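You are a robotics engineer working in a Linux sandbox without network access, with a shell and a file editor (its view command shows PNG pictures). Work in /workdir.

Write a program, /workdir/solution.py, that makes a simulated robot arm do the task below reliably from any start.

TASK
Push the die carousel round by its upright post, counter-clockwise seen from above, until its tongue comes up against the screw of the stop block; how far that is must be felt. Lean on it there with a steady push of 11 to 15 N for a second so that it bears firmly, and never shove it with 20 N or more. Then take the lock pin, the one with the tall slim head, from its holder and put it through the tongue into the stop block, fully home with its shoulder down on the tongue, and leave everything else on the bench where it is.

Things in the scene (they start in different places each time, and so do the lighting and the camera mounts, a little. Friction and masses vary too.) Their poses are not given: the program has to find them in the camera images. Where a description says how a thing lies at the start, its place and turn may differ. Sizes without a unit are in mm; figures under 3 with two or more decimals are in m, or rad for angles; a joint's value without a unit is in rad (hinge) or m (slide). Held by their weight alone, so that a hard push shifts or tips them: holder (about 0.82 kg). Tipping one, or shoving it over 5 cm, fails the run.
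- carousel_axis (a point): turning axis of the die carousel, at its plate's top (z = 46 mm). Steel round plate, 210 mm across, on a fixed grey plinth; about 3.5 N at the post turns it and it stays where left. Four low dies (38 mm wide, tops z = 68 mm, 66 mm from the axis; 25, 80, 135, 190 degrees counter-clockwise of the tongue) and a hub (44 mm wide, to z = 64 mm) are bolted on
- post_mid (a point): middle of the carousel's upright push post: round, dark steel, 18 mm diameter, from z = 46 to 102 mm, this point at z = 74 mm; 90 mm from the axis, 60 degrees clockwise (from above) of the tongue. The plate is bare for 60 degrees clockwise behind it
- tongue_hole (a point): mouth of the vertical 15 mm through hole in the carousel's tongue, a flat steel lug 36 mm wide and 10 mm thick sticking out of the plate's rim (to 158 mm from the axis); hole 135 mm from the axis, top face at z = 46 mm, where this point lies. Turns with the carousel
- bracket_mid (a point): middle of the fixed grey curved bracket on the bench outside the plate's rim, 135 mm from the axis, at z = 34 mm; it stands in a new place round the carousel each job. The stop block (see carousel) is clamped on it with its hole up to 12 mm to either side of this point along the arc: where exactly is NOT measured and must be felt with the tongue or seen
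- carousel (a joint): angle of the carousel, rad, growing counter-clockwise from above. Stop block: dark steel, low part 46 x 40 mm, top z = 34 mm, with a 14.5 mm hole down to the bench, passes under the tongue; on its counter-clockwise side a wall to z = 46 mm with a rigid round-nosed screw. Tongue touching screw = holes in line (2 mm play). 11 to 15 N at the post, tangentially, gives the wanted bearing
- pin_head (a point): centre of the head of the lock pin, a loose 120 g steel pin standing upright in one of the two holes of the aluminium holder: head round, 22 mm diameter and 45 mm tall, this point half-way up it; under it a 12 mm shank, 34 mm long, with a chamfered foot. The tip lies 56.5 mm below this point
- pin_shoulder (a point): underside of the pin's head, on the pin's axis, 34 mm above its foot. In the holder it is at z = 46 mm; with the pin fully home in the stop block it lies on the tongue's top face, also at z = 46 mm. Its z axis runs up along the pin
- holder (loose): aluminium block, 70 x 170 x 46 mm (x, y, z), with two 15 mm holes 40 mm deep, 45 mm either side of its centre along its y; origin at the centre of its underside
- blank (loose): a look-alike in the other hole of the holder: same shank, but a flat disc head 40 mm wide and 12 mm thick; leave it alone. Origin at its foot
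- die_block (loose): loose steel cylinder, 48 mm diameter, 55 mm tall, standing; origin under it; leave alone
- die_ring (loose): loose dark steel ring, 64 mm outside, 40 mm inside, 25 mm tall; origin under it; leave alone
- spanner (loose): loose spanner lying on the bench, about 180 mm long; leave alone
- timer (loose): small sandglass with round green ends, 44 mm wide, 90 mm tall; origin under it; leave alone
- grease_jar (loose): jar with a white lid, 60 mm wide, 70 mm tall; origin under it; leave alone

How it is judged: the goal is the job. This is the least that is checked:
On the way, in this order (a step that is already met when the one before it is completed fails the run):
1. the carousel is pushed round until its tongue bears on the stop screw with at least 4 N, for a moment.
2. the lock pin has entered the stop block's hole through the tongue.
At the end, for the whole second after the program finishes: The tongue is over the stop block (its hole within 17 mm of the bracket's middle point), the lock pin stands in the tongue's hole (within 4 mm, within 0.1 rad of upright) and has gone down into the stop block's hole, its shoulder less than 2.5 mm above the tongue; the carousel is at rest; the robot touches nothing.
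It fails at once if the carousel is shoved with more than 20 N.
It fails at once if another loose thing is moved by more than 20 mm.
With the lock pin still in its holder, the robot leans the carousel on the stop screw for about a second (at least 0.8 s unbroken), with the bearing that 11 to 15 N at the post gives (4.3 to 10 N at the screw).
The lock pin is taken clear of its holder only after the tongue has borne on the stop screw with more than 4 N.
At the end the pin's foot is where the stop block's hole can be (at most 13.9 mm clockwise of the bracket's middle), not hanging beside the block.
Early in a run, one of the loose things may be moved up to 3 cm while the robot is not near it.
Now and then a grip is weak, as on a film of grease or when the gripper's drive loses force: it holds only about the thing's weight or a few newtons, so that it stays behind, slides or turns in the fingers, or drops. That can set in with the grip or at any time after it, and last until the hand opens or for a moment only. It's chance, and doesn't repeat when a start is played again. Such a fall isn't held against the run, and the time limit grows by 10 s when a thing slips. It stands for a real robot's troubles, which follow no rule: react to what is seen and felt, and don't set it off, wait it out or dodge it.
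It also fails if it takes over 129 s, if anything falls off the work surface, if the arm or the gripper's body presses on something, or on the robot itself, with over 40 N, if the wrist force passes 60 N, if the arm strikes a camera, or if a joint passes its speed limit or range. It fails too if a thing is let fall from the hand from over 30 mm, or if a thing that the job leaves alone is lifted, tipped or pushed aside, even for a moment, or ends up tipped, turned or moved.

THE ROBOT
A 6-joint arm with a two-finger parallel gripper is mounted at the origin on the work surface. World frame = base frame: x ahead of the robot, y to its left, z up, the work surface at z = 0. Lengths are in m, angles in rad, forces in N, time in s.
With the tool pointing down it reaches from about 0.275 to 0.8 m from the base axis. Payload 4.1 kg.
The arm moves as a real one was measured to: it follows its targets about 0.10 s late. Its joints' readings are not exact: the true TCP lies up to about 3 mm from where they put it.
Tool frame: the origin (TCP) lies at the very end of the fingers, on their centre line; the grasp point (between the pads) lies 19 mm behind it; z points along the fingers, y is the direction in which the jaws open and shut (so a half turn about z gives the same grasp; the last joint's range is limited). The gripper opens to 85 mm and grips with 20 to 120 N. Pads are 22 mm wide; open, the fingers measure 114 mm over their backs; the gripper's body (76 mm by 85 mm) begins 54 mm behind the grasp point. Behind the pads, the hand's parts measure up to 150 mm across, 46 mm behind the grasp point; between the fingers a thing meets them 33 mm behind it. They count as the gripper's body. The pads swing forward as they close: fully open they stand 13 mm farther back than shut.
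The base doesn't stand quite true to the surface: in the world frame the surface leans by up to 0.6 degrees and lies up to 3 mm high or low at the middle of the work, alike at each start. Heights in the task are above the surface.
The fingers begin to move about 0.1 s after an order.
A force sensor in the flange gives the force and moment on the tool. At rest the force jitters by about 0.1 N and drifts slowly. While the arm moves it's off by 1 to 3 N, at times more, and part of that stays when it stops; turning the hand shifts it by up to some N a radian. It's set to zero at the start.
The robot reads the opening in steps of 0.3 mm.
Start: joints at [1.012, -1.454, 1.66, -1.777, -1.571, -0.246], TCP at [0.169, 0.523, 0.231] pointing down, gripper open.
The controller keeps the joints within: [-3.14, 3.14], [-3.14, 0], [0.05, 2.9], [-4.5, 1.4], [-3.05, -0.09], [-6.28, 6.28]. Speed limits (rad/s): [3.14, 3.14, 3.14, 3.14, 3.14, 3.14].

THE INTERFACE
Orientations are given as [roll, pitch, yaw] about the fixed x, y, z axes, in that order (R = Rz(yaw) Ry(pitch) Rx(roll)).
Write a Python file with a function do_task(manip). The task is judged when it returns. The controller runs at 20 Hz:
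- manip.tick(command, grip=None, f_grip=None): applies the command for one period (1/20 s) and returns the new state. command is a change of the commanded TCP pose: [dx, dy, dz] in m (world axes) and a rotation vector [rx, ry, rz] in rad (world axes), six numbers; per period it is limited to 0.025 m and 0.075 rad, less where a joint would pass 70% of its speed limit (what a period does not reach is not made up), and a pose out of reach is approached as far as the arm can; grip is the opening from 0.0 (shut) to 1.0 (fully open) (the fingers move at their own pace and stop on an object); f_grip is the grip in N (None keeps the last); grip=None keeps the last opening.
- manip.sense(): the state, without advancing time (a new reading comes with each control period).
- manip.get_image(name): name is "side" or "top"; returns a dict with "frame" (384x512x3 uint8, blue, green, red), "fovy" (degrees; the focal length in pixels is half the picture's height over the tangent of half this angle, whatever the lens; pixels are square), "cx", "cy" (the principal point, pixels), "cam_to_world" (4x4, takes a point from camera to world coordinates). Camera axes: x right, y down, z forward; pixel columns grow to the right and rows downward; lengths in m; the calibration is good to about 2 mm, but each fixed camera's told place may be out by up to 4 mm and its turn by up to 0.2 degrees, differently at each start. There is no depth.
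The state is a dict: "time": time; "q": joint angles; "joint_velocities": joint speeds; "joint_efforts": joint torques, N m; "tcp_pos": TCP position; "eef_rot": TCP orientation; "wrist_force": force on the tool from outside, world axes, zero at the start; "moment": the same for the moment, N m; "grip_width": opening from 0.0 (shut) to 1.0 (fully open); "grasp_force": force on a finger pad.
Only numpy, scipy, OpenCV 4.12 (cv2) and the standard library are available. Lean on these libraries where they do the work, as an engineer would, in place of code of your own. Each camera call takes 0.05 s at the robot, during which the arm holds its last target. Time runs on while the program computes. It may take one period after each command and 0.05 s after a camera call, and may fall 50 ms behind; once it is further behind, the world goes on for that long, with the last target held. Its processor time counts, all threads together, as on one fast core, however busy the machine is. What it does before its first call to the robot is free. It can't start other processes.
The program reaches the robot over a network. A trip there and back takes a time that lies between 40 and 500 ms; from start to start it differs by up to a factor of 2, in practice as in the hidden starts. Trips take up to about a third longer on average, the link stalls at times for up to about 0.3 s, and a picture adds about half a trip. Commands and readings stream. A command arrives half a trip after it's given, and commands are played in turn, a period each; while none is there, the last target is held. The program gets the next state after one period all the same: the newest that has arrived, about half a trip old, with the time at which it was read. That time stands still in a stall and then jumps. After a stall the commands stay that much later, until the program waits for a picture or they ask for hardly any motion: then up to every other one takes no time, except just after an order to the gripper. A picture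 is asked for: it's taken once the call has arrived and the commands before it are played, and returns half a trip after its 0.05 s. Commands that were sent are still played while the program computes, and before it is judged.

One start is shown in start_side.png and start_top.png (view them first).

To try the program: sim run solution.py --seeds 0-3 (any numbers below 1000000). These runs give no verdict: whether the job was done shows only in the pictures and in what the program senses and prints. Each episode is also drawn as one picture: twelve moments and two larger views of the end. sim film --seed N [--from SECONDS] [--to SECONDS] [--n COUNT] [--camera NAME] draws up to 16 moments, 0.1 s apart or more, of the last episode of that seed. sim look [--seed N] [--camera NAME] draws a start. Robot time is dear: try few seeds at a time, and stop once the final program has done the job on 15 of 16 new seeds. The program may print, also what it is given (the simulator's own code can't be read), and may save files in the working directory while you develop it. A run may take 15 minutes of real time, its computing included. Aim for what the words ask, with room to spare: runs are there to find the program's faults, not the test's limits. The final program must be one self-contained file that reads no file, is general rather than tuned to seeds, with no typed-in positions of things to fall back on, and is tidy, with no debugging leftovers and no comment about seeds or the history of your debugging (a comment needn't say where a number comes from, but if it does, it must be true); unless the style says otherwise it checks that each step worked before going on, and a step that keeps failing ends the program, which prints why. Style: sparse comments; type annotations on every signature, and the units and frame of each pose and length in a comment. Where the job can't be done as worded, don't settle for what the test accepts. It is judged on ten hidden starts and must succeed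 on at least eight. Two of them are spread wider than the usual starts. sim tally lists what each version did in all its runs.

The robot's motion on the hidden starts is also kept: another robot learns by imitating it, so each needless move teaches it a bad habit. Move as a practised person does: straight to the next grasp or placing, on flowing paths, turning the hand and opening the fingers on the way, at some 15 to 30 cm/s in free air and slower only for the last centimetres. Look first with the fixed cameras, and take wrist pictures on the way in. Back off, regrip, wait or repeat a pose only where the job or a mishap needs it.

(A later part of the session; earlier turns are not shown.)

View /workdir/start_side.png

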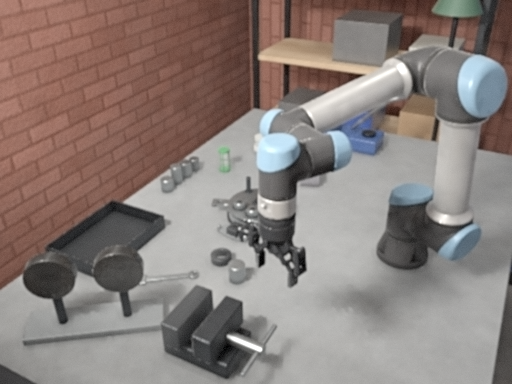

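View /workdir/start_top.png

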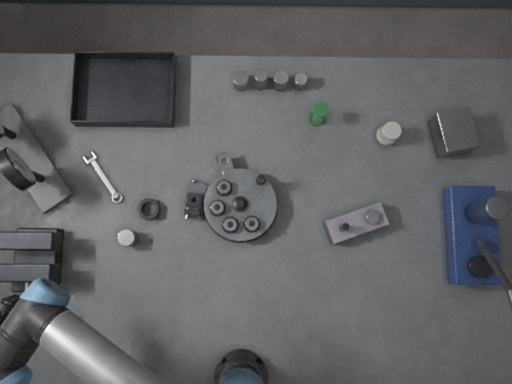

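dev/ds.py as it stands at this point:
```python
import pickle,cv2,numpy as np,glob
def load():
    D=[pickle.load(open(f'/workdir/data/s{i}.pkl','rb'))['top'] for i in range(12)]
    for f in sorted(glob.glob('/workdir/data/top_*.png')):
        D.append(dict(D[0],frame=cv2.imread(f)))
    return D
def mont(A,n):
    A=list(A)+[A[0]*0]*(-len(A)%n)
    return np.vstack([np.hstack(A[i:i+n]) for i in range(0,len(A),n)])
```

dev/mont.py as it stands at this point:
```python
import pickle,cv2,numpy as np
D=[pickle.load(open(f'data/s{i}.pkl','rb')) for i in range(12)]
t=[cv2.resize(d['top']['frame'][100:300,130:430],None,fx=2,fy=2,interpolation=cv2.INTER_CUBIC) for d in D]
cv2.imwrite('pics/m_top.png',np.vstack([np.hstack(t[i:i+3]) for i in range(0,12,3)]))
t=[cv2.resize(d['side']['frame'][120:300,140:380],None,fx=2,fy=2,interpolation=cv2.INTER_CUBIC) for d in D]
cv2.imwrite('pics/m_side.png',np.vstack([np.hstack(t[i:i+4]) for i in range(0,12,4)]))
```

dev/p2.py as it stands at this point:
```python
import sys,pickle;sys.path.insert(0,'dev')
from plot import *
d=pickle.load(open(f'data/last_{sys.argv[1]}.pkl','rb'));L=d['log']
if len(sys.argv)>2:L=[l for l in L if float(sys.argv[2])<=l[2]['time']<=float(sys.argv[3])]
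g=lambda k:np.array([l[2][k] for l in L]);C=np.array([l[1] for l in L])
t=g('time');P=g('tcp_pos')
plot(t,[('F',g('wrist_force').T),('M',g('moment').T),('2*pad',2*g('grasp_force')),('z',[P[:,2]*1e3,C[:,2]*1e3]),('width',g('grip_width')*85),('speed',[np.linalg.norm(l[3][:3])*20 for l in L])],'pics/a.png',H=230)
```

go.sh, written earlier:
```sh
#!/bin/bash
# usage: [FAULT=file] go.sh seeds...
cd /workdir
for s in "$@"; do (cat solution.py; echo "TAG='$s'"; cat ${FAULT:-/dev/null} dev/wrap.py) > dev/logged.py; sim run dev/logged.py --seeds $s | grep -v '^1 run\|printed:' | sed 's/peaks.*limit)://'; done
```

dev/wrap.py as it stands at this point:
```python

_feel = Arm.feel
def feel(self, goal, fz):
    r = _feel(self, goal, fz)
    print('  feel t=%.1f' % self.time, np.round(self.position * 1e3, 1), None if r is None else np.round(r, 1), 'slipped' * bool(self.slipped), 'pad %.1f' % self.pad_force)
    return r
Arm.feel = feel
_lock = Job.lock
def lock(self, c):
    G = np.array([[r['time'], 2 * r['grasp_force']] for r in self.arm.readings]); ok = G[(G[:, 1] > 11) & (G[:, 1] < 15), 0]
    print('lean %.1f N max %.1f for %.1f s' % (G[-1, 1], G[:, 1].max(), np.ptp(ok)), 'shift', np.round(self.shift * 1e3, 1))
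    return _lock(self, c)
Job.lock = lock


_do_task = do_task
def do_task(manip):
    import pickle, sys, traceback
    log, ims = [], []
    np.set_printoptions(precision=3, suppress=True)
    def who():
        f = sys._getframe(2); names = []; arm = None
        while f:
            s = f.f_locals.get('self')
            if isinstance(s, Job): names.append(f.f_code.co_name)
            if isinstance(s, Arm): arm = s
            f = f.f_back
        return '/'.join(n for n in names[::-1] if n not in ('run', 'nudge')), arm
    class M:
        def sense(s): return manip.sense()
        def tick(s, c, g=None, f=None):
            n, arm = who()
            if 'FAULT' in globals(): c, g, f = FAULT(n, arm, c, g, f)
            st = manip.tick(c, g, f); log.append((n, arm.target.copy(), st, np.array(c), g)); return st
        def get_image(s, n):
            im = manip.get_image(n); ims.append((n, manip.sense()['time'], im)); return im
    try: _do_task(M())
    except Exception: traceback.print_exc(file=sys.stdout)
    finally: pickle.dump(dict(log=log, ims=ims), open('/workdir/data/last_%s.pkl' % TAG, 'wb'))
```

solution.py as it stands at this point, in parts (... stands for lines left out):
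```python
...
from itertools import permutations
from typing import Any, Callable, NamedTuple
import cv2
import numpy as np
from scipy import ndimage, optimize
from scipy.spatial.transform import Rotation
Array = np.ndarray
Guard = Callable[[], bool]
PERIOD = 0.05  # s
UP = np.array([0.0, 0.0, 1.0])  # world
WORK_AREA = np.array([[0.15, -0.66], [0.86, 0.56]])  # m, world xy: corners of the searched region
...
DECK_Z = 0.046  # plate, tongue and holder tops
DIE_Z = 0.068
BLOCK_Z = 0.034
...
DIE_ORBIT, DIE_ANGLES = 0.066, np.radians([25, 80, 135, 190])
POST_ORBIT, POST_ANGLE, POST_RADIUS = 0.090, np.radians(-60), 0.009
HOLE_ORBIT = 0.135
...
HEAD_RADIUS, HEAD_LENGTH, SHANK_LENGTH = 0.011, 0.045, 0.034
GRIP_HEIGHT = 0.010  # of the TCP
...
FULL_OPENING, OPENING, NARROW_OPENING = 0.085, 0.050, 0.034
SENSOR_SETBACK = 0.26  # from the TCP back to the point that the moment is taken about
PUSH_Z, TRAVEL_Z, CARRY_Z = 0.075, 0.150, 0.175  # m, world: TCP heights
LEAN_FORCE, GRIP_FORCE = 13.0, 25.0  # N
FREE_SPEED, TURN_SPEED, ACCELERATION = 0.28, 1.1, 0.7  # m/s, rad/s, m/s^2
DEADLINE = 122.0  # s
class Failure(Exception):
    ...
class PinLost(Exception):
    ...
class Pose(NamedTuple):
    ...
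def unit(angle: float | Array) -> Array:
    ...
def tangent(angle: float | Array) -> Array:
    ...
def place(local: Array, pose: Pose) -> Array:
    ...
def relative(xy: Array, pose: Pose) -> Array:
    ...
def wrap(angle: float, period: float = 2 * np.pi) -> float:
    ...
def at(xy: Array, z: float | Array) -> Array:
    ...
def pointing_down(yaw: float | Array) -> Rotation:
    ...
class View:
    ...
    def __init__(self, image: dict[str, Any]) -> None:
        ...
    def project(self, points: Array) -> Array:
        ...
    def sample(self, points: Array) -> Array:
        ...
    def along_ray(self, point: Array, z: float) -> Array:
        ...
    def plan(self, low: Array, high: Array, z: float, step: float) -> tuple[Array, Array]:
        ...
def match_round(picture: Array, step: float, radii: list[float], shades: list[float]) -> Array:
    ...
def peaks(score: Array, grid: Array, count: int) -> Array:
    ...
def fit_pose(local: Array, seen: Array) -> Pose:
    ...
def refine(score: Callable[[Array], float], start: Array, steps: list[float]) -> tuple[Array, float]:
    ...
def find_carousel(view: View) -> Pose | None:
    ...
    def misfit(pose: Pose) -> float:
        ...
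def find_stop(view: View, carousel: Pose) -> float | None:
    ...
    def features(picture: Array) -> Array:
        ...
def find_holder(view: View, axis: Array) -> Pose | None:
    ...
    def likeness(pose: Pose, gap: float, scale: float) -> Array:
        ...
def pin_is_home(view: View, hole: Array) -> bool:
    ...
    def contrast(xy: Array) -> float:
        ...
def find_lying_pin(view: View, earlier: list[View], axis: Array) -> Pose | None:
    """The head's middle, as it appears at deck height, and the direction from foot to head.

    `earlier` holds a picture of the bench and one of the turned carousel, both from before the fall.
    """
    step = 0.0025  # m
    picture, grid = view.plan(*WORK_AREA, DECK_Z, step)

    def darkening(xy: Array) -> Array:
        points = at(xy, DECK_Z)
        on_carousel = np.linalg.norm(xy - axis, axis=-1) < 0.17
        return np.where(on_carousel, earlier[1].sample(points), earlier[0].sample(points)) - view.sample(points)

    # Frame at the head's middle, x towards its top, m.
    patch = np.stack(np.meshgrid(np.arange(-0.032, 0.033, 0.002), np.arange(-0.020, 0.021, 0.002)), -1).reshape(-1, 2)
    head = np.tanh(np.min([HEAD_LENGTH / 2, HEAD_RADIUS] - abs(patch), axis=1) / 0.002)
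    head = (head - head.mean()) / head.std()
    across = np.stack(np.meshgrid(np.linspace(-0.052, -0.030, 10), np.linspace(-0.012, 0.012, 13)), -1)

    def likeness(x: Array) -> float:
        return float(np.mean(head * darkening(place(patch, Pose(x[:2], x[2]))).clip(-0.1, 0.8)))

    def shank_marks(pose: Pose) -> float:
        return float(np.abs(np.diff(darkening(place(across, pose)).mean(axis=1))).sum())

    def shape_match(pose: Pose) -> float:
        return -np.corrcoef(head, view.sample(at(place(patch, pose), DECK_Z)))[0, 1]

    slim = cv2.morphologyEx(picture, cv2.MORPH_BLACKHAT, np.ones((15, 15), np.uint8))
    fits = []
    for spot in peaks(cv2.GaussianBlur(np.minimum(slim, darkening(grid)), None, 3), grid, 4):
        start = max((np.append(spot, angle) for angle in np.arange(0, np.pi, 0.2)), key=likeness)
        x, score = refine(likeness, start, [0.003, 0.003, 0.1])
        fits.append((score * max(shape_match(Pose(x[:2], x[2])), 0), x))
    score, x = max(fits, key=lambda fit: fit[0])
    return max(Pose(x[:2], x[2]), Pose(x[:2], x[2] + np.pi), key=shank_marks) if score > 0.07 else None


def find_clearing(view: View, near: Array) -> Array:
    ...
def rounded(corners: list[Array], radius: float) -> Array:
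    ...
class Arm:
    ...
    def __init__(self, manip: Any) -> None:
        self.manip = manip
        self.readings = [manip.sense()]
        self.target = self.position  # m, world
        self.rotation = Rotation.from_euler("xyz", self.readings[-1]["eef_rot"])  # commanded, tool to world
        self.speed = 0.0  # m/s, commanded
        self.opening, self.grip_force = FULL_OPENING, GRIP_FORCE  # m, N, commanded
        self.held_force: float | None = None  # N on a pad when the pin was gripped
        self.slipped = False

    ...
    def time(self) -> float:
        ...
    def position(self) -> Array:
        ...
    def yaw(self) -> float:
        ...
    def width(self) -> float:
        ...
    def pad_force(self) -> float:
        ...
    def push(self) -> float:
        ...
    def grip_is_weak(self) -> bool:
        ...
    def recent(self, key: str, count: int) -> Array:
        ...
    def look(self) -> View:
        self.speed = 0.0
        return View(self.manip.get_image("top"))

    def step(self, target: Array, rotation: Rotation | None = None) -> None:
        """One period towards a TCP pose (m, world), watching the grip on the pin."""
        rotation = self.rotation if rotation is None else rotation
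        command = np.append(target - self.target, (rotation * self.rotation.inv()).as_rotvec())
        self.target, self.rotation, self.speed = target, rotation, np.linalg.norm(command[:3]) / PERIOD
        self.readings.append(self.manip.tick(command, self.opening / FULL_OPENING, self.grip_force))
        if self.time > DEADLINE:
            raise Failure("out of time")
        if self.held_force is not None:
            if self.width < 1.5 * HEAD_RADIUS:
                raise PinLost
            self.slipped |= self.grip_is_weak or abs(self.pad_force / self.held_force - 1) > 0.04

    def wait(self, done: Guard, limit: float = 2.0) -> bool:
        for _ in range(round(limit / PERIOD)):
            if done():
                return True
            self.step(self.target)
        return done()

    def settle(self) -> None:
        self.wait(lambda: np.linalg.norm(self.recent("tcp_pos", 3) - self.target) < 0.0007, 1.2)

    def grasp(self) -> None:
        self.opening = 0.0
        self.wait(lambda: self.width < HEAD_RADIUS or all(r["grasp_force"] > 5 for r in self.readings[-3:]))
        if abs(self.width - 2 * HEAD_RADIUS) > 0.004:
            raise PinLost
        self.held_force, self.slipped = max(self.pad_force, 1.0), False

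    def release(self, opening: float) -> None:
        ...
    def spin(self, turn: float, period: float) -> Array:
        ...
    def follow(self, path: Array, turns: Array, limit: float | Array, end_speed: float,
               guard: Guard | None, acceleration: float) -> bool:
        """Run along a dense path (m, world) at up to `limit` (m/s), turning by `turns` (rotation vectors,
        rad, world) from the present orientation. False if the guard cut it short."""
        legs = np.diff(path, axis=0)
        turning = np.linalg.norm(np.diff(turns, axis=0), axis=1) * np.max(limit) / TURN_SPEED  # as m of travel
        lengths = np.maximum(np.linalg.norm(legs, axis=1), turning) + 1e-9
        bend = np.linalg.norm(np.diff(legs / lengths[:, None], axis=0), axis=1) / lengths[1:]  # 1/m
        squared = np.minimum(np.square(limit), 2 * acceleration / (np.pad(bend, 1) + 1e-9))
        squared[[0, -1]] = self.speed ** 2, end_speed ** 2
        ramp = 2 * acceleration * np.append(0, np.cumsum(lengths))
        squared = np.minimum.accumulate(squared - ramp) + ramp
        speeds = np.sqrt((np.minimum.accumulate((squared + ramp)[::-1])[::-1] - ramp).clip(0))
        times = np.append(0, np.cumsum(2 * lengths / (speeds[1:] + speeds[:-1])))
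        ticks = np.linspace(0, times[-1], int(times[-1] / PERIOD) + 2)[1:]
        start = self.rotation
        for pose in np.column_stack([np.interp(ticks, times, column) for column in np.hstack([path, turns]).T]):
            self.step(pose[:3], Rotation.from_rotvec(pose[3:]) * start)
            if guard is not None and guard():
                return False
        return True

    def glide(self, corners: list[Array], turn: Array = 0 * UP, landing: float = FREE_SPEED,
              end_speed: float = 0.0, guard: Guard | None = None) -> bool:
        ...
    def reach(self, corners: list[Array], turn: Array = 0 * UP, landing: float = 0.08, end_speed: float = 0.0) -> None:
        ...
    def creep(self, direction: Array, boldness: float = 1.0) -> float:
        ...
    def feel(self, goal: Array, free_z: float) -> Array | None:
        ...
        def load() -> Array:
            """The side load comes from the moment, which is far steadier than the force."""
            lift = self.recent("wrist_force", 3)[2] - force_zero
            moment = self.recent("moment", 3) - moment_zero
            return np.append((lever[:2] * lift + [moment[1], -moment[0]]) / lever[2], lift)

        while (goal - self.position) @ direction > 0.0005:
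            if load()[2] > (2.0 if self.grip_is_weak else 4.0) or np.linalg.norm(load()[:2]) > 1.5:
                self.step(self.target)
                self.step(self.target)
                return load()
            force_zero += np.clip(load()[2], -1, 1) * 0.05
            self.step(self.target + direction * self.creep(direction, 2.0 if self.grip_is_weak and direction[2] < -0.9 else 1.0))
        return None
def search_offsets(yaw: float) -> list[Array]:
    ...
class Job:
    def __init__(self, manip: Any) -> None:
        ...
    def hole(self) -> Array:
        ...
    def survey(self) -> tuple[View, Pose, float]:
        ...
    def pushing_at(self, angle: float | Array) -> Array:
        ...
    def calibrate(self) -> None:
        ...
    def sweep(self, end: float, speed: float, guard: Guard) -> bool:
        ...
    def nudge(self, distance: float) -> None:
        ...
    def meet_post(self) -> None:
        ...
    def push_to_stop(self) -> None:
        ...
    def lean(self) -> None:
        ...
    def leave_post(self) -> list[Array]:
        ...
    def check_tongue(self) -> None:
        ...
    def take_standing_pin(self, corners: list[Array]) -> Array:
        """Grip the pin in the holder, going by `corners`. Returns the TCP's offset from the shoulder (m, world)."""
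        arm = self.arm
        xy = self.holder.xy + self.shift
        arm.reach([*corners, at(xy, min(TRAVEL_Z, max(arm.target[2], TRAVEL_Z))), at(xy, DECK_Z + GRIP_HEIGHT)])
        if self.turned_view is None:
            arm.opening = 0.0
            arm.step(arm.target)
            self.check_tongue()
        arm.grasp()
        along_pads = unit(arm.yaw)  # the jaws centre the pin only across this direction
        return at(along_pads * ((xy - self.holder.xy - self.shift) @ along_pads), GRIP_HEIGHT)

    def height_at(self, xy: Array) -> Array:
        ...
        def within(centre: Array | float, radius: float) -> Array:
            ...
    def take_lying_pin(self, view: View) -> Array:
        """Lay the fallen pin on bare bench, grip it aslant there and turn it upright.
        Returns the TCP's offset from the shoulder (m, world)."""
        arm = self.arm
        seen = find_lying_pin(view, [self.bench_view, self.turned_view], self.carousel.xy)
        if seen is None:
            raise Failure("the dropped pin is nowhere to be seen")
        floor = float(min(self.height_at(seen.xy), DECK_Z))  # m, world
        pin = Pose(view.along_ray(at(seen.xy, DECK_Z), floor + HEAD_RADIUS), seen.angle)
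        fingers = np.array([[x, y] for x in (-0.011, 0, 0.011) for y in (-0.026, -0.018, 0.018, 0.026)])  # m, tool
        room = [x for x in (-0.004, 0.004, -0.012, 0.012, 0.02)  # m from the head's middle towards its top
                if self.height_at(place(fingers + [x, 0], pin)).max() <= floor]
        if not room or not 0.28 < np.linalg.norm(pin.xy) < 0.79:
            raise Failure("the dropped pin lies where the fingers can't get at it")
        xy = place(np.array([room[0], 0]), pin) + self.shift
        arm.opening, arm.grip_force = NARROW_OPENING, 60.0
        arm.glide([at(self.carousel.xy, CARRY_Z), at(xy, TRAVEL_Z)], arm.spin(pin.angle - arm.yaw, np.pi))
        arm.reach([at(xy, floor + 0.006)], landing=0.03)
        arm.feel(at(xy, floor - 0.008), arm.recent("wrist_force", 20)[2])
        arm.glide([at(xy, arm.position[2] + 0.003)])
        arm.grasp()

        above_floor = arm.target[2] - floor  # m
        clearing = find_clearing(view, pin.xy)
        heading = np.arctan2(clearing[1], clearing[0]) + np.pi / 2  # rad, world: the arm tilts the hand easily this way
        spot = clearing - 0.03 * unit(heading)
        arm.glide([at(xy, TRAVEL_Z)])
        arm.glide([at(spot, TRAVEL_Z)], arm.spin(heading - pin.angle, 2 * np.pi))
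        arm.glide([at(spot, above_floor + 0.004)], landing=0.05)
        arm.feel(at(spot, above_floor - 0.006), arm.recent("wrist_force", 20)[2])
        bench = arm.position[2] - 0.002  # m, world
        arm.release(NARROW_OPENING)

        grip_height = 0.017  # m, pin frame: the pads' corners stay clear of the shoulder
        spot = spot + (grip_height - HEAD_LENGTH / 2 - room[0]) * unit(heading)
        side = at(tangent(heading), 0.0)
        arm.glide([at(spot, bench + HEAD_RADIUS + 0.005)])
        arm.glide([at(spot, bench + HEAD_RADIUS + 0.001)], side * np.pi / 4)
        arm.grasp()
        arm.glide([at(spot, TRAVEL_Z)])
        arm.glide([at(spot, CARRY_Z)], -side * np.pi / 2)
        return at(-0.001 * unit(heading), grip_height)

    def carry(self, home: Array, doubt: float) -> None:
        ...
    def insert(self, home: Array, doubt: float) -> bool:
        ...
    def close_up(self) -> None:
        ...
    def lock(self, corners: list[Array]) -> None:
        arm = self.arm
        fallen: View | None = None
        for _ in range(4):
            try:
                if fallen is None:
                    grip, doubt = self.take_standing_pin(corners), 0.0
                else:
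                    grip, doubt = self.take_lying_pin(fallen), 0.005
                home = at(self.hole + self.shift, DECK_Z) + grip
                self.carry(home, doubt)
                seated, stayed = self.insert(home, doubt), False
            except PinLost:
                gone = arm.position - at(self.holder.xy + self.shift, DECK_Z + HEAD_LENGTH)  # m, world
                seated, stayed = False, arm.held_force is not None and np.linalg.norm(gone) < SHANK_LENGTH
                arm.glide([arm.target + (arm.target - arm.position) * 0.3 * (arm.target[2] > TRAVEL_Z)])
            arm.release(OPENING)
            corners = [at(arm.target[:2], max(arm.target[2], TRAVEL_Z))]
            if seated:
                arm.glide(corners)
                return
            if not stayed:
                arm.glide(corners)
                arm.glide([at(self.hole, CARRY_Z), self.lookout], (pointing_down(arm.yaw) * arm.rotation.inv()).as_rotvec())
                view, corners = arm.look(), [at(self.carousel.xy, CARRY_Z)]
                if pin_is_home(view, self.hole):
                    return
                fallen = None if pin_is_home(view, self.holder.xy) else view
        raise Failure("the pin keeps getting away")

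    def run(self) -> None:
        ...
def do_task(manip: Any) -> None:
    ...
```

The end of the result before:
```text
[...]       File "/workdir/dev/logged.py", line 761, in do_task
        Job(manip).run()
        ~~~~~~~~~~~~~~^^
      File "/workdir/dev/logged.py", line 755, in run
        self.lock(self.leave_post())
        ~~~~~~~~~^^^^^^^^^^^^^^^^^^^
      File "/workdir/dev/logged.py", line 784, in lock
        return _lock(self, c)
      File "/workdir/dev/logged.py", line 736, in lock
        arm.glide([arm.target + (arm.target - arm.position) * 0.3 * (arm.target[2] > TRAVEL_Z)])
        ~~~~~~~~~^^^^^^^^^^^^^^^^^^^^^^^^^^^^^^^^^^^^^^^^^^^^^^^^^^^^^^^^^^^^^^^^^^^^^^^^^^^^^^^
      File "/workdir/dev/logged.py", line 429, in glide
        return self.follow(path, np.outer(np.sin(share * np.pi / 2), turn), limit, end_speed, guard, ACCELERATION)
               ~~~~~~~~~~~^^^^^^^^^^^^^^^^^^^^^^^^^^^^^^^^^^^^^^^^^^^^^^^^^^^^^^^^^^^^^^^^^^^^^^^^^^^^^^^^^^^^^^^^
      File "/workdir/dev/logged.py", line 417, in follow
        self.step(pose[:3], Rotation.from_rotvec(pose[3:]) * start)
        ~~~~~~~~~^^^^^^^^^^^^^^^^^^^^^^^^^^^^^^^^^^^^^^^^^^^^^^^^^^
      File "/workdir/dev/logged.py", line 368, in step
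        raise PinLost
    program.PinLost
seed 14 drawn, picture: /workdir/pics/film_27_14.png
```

```bash
cd /workdir; python3 - <<'E'
s=open('solution.py').read()
def rep(a,b):
    global s
    assert s.count(a)==1,a
    s=s.replace(a,b)
rep('''            if self.width < 1.5 * HEAD_RADIUS:
''','''            if self.width < 1.5 * HEAD_RADIUS:
                self.held_force = None
''')
rep('''        self.speed = 0.0  # m/s, commanded
''','''        self.velocity = np.zeros(3)  # m/s, world, commanded
''')
rep('''        self.speed = 0.0
        return View''','''        self.velocity = np.zeros(3)
        return View''')
rep('''            self.speed = 0.0
            self.glide''','''            self.velocity = np.zeros(3)
            self.glide''')
rep('self.target, self.rotation, self.speed = target, rotation, np.linalg.norm(command[:3]) / PERIOD','self.target, self.rotation, self.velocity = target, rotation, command[:3] / PERIOD')
rep('self.speed ** 2,','self.velocity @ self.velocity,')
rep('''    def settle(self)''','''    def brake(self) -> None:
        while np.linalg.norm(self.velocity) > 0.06:
            self.step(self.target + 0.7 * self.velocity * PERIOD)

    def settle(self)''')
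a=s.index('                gone = arm.position');b=s.index('            arm.release(OPENING)')
s=s[:a]+'''                above_head = arm.position - at(self.holder.xy + self.shift, DECK_Z + HEAD_LENGTH)  # m, world
                seated, stayed = False, np.linalg.norm(above_head) < 0.03
                arm.brake()
'''+s[b:]
rep('at(xy, min(TRAVEL_Z, max(arm.target[2], TRAVEL_Z)))','at(xy, TRAVEL_Z)')
open('solution.py','w').write(s)
E
sed -i 's/traceback.print_exc(file=sys.stdout)/traceback.print_exc(-2, file=sys.stdout, chain=False)/' dev/wrap.py
FAULT=dev/f_drop.py dev/go.sh 12
```

```text
seed 12: ran (58.98 s, 0.58 s of it while the program computed)
   {'wrist_N': 20.52, 'joint_speed': 0.47}
    lean 12.7 N max 12.7 for 1.5 s shift [ 0.2 -4.6]
      feel t=28.1 [ 524.1 -190.5    2.1] [-4.6  2.5 10.9] slipped pad 6.5
      feel t=40.3 [ 523.8 -190.5    2.1] [-4.6  2.4 10.7] slipped pad 6.6
      feel t=52.6 [ 523.9 -190.4    2.1] [-4.5  2.4 10.3] slipped pad 6.4
    Stopped: the pin keeps getting away.
seed 12 drawn, picture: /workdir/pics/film_28_12.png
```

```bash
cd /workdir; cat > dev/p4.py <<'E'
import sys,pickle;sys.path[:0]=['dev','.']
from ds import mont;from solution import *
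A=[]
for s in sys.argv[1:]:
    d=pickle.load(open(f'data/last_{s}.pkl','rb'));T=[View(i[2]) for i in d['ims']];c=find_carousel(T[0])
    for k in range(3,min(len(T),5)):
        p=find_lying_pin(T[k],[T[0],T[2]],c.xy);print(s,p)
        f=cv2.resize(d['ims'][k][2]['frame'],None,fx=4,fy=4,interpolation=cv2.INTER_CUBIC)
        if p:cv2.polylines(f,[(T[k].project(at(place(np.array([[.03,.018],[-.025,.018],[-.07,0],[-.025,-.018],[.03,-.018]]),p),.046))*4+1.5).astype(np.int32)],True,(0,0,255))
        A.append(f[400:1100,600:1550])
cv2.imwrite('pics/b.png',mont(A,2))
E
python3 dev/p4.py 12; python3 dev/p2.py 12 20 33
```

View /workdir/pics/b.png

View /workdir/pics/a.png

```text
12 Pose(xy=array([ 0.51890596, -0.17777855]), angle=np.float64(1.549859780958722))
12 Pose(xy=array([ 0.51875342, -0.17776931]), angle=np.float64(1.5217112444063927))
```

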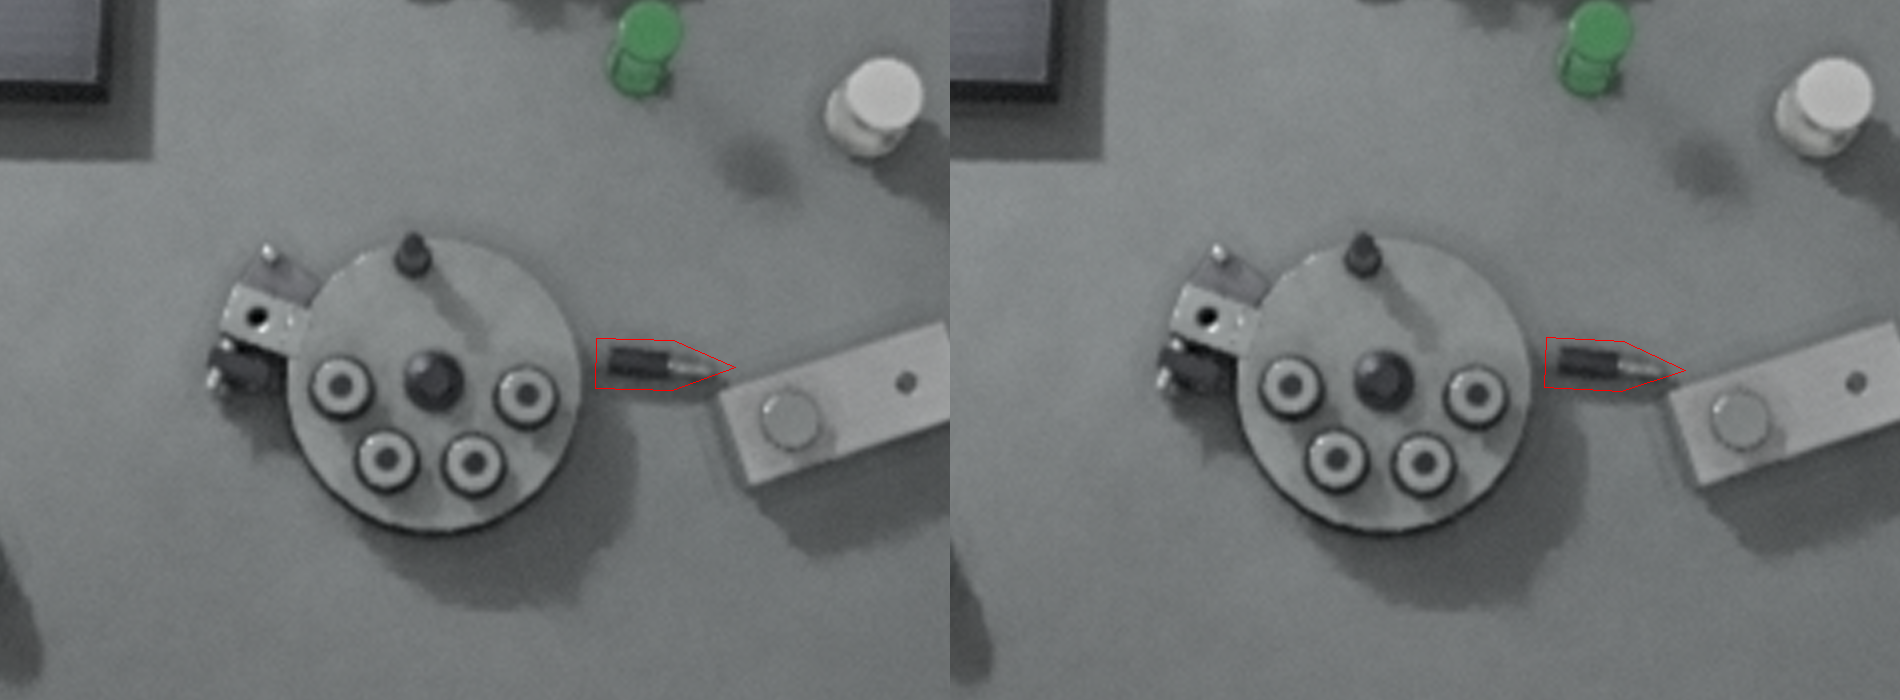

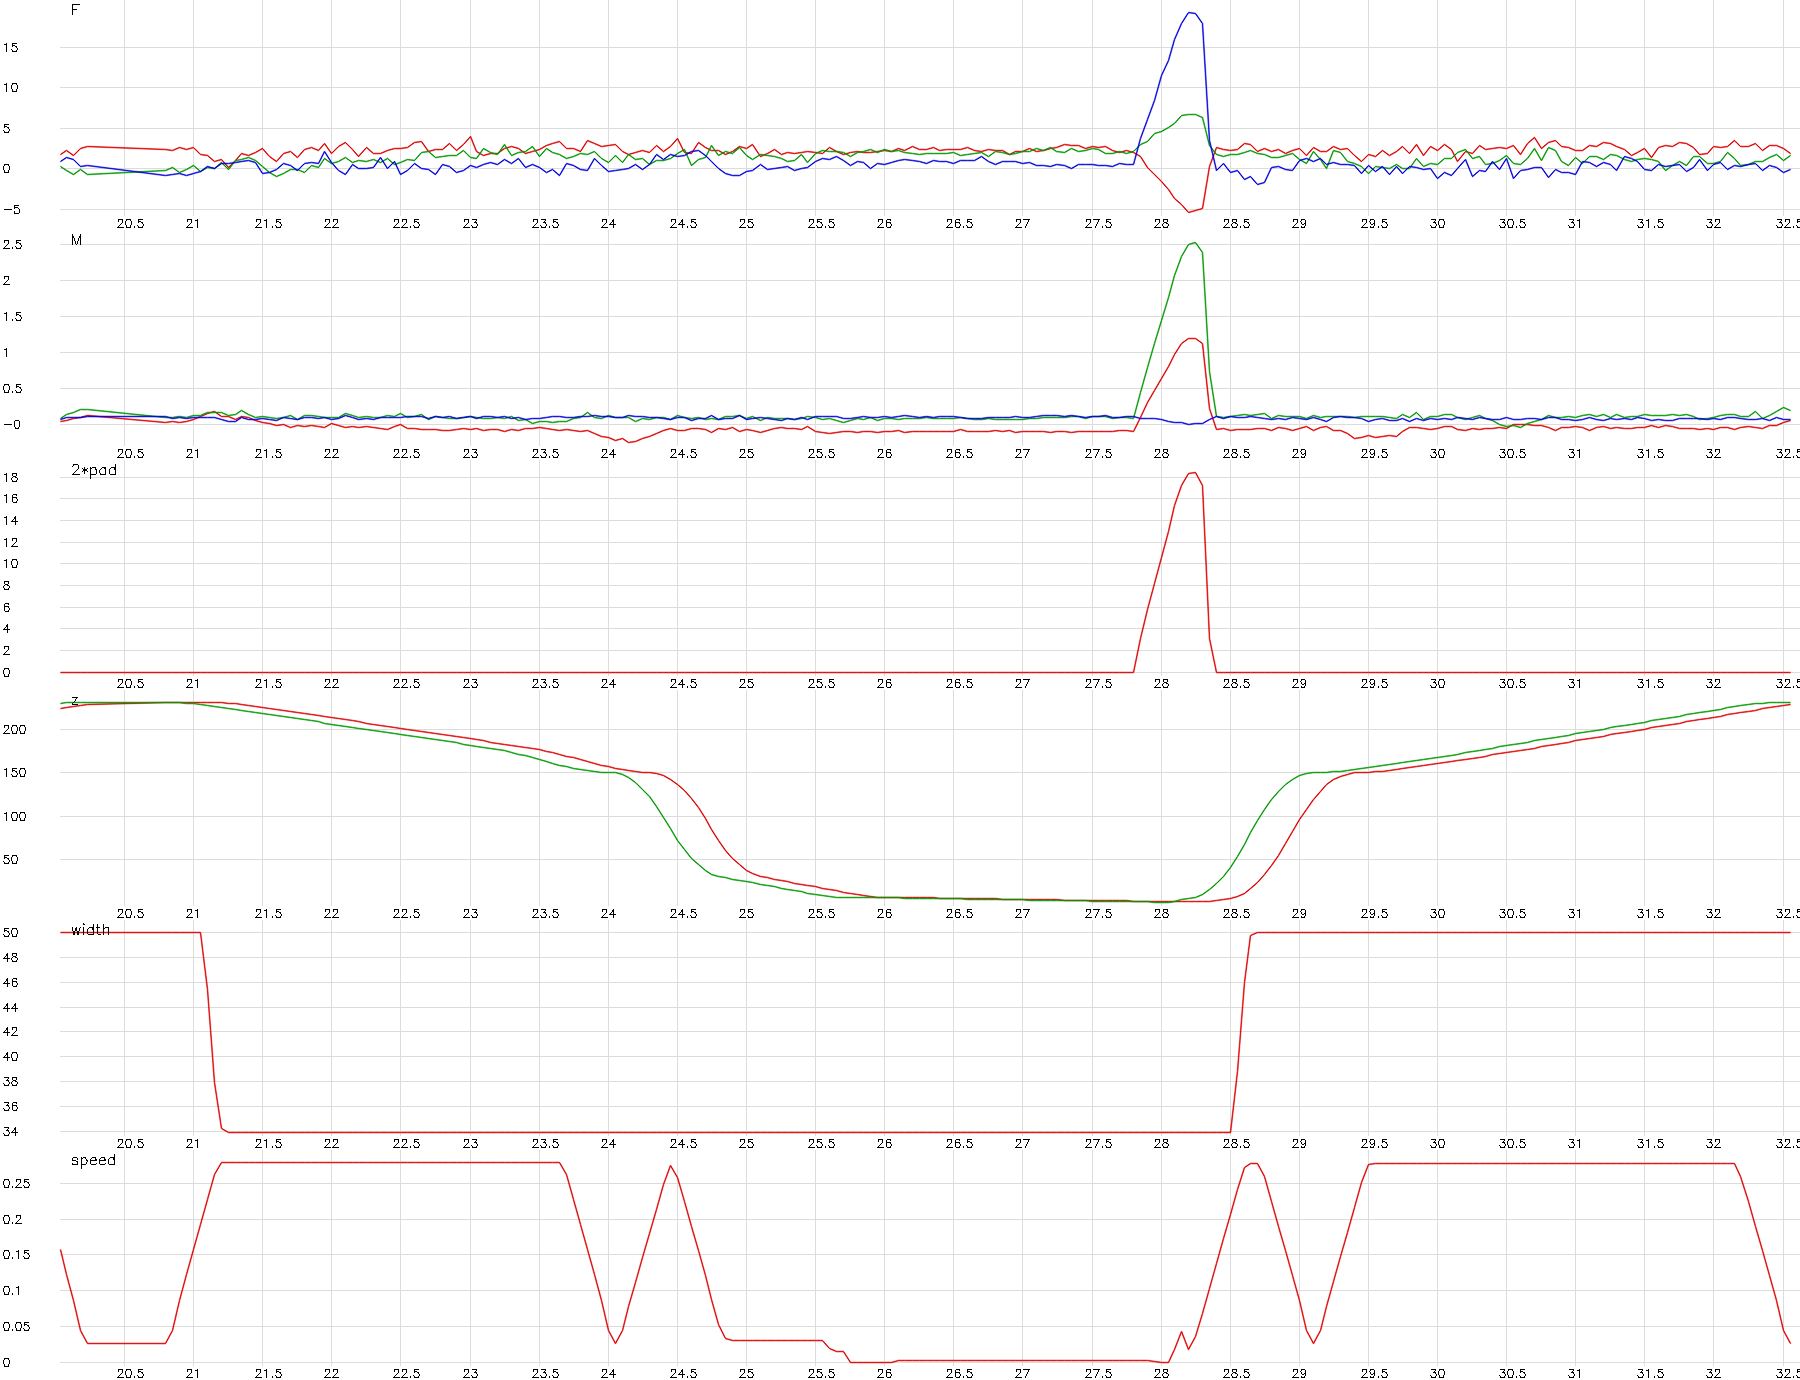

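```bash
cd /workdir; cat > dev/ed.py <<'E'
class Ed:
    def __enter__(s): s.s=open('/workdir/solution.py').read(); return s
    def __call__(s,a,b):
        assert s.s.count(a)==1,a
        s.s=s.s.replace(a,b)
    def __exit__(s,t,*a):
        if t is None: open('/workdir/solution.py','w').write(s.s)
E
PYTHONPATH=dev python3 - <<'E'
from ed import Ed
with Ed() as rep:
    rep('''        self.wait(lambda: self.width < HEAD_RADIUS or all(r["grasp_force"] > 5 for r in self.readings[-3:]))
''','''        self.wait(lambda: self.width < 2 * HEAD_RADIUS + 0.001)
        self.wait(lambda: self.width < HEAD_RADIUS or all(r["grasp_force"] > 5 for r in self.readings[-3:]), 0.5)
''')
    rep('.clip(-0.1, 0.8)))','.clip(0, 1.3) ** 2))')
    rep('score > 0.07','score > 0.04')
    rep('''            self.step(self.target + direction * self.creep(direction, 2.0 if self.grip_is_weak and direction[2] < -0.9 else 1.0))
''','''            # A weak grip lets the pin yield upwards; bare pads stick, which stiffens the contact.
            boldness = 0.6 if self.held_force is None else 1 + self.grip_is_weak * abs(direction[2])
            self.step(self.target + direction * self.creep(direction, boldness))
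''')
E
python3 dev/p4.py 12; FAULT=dev/f_drop.py dev/go.sh 12 13;python3 dev/p4.py 12 13
```

View /workdir/pics/b.png

```text
12 Pose(xy=array([ 0.51843528, -0.17832692]), angle=np.float64(1.5266680292126602))
12 Pose(xy=array([ 0.51857682, -0.17876902]), angle=np.float64(1.5188193808894042))
seed 12: ran (82.33 s, 0.3 s of it while the program computed)
   {'wrist_N': 14.34, 'joint_speed': 0.45}
    lean 12.7 N max 12.7 for 1.5 s shift [ 0.3 -4.6]
      feel t=29.0 [ 524.7 -193.     2.1] [-2.9  1.6  6.9] slipped pad 4.0
      feel t=43.6 [ 522.8 -192.9    2.2] [-2.9  1.6  6. ] slipped pad 4.2
      feel t=55.9 [ 258.7 -259.1    6.3] [-0.4  1.4  7.9]  pad 60.3
      feel t=67.7 [550.1  89.2  95.4] None  pad 58.7
      feel t=79.7 [550.5  89.2  65.6] [-0.8  0.3  6.5]  pad 59.3
    Done: the pin is home.
seed 12 drawn, picture: /workdir/pics/film_29_12.png
seed 13: ran (74.21 s, 0.39 s of it while the program computed)
   {'wrist_N': 15.11, 'joint_speed': 0.35}
    lean 12.9 N max 12.9 for 2.2 s shift [-2.8 -6. ]
      feel t=27.7 [635.9 147.6  48.8] [-3.  -0.4  6.2] slipped pad 3.4
      feel t=40.7 [636.8 147.7  48.7] [-2.8 -0.3  5.7] slipped pad 3.2
      feel t=48.3 [ 411.5 -125.4    5.8] [-0.7  0.5  6.4]  pad 60.6
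      feel t=60.0 [649.4 234.8  95.4] None  pad 58.8
      feel t=71.4 [649.7 234.9  66.7] [-0.9  0.2  6.3]  pad 59.3
    Done: the pin is home.
seed 13 drawn, picture: /workdir/pics/film_30_13.png
12 Pose(xy=array([ 0.51987178, -0.18029242]), angle=np.float64(1.470438300746415))
12 Pose(xy=array([ 0.51801489, -0.18014673]), angle=np.float64(1.4626704631540255))
13 Pose(xy=array([0.64028116, 0.15057273]), angle=np.float64(1.3975639166384997))
13 Pose(xy=array([0.64272765, 0.15863114]), angle=np.float64(1.3800538006404093))
```

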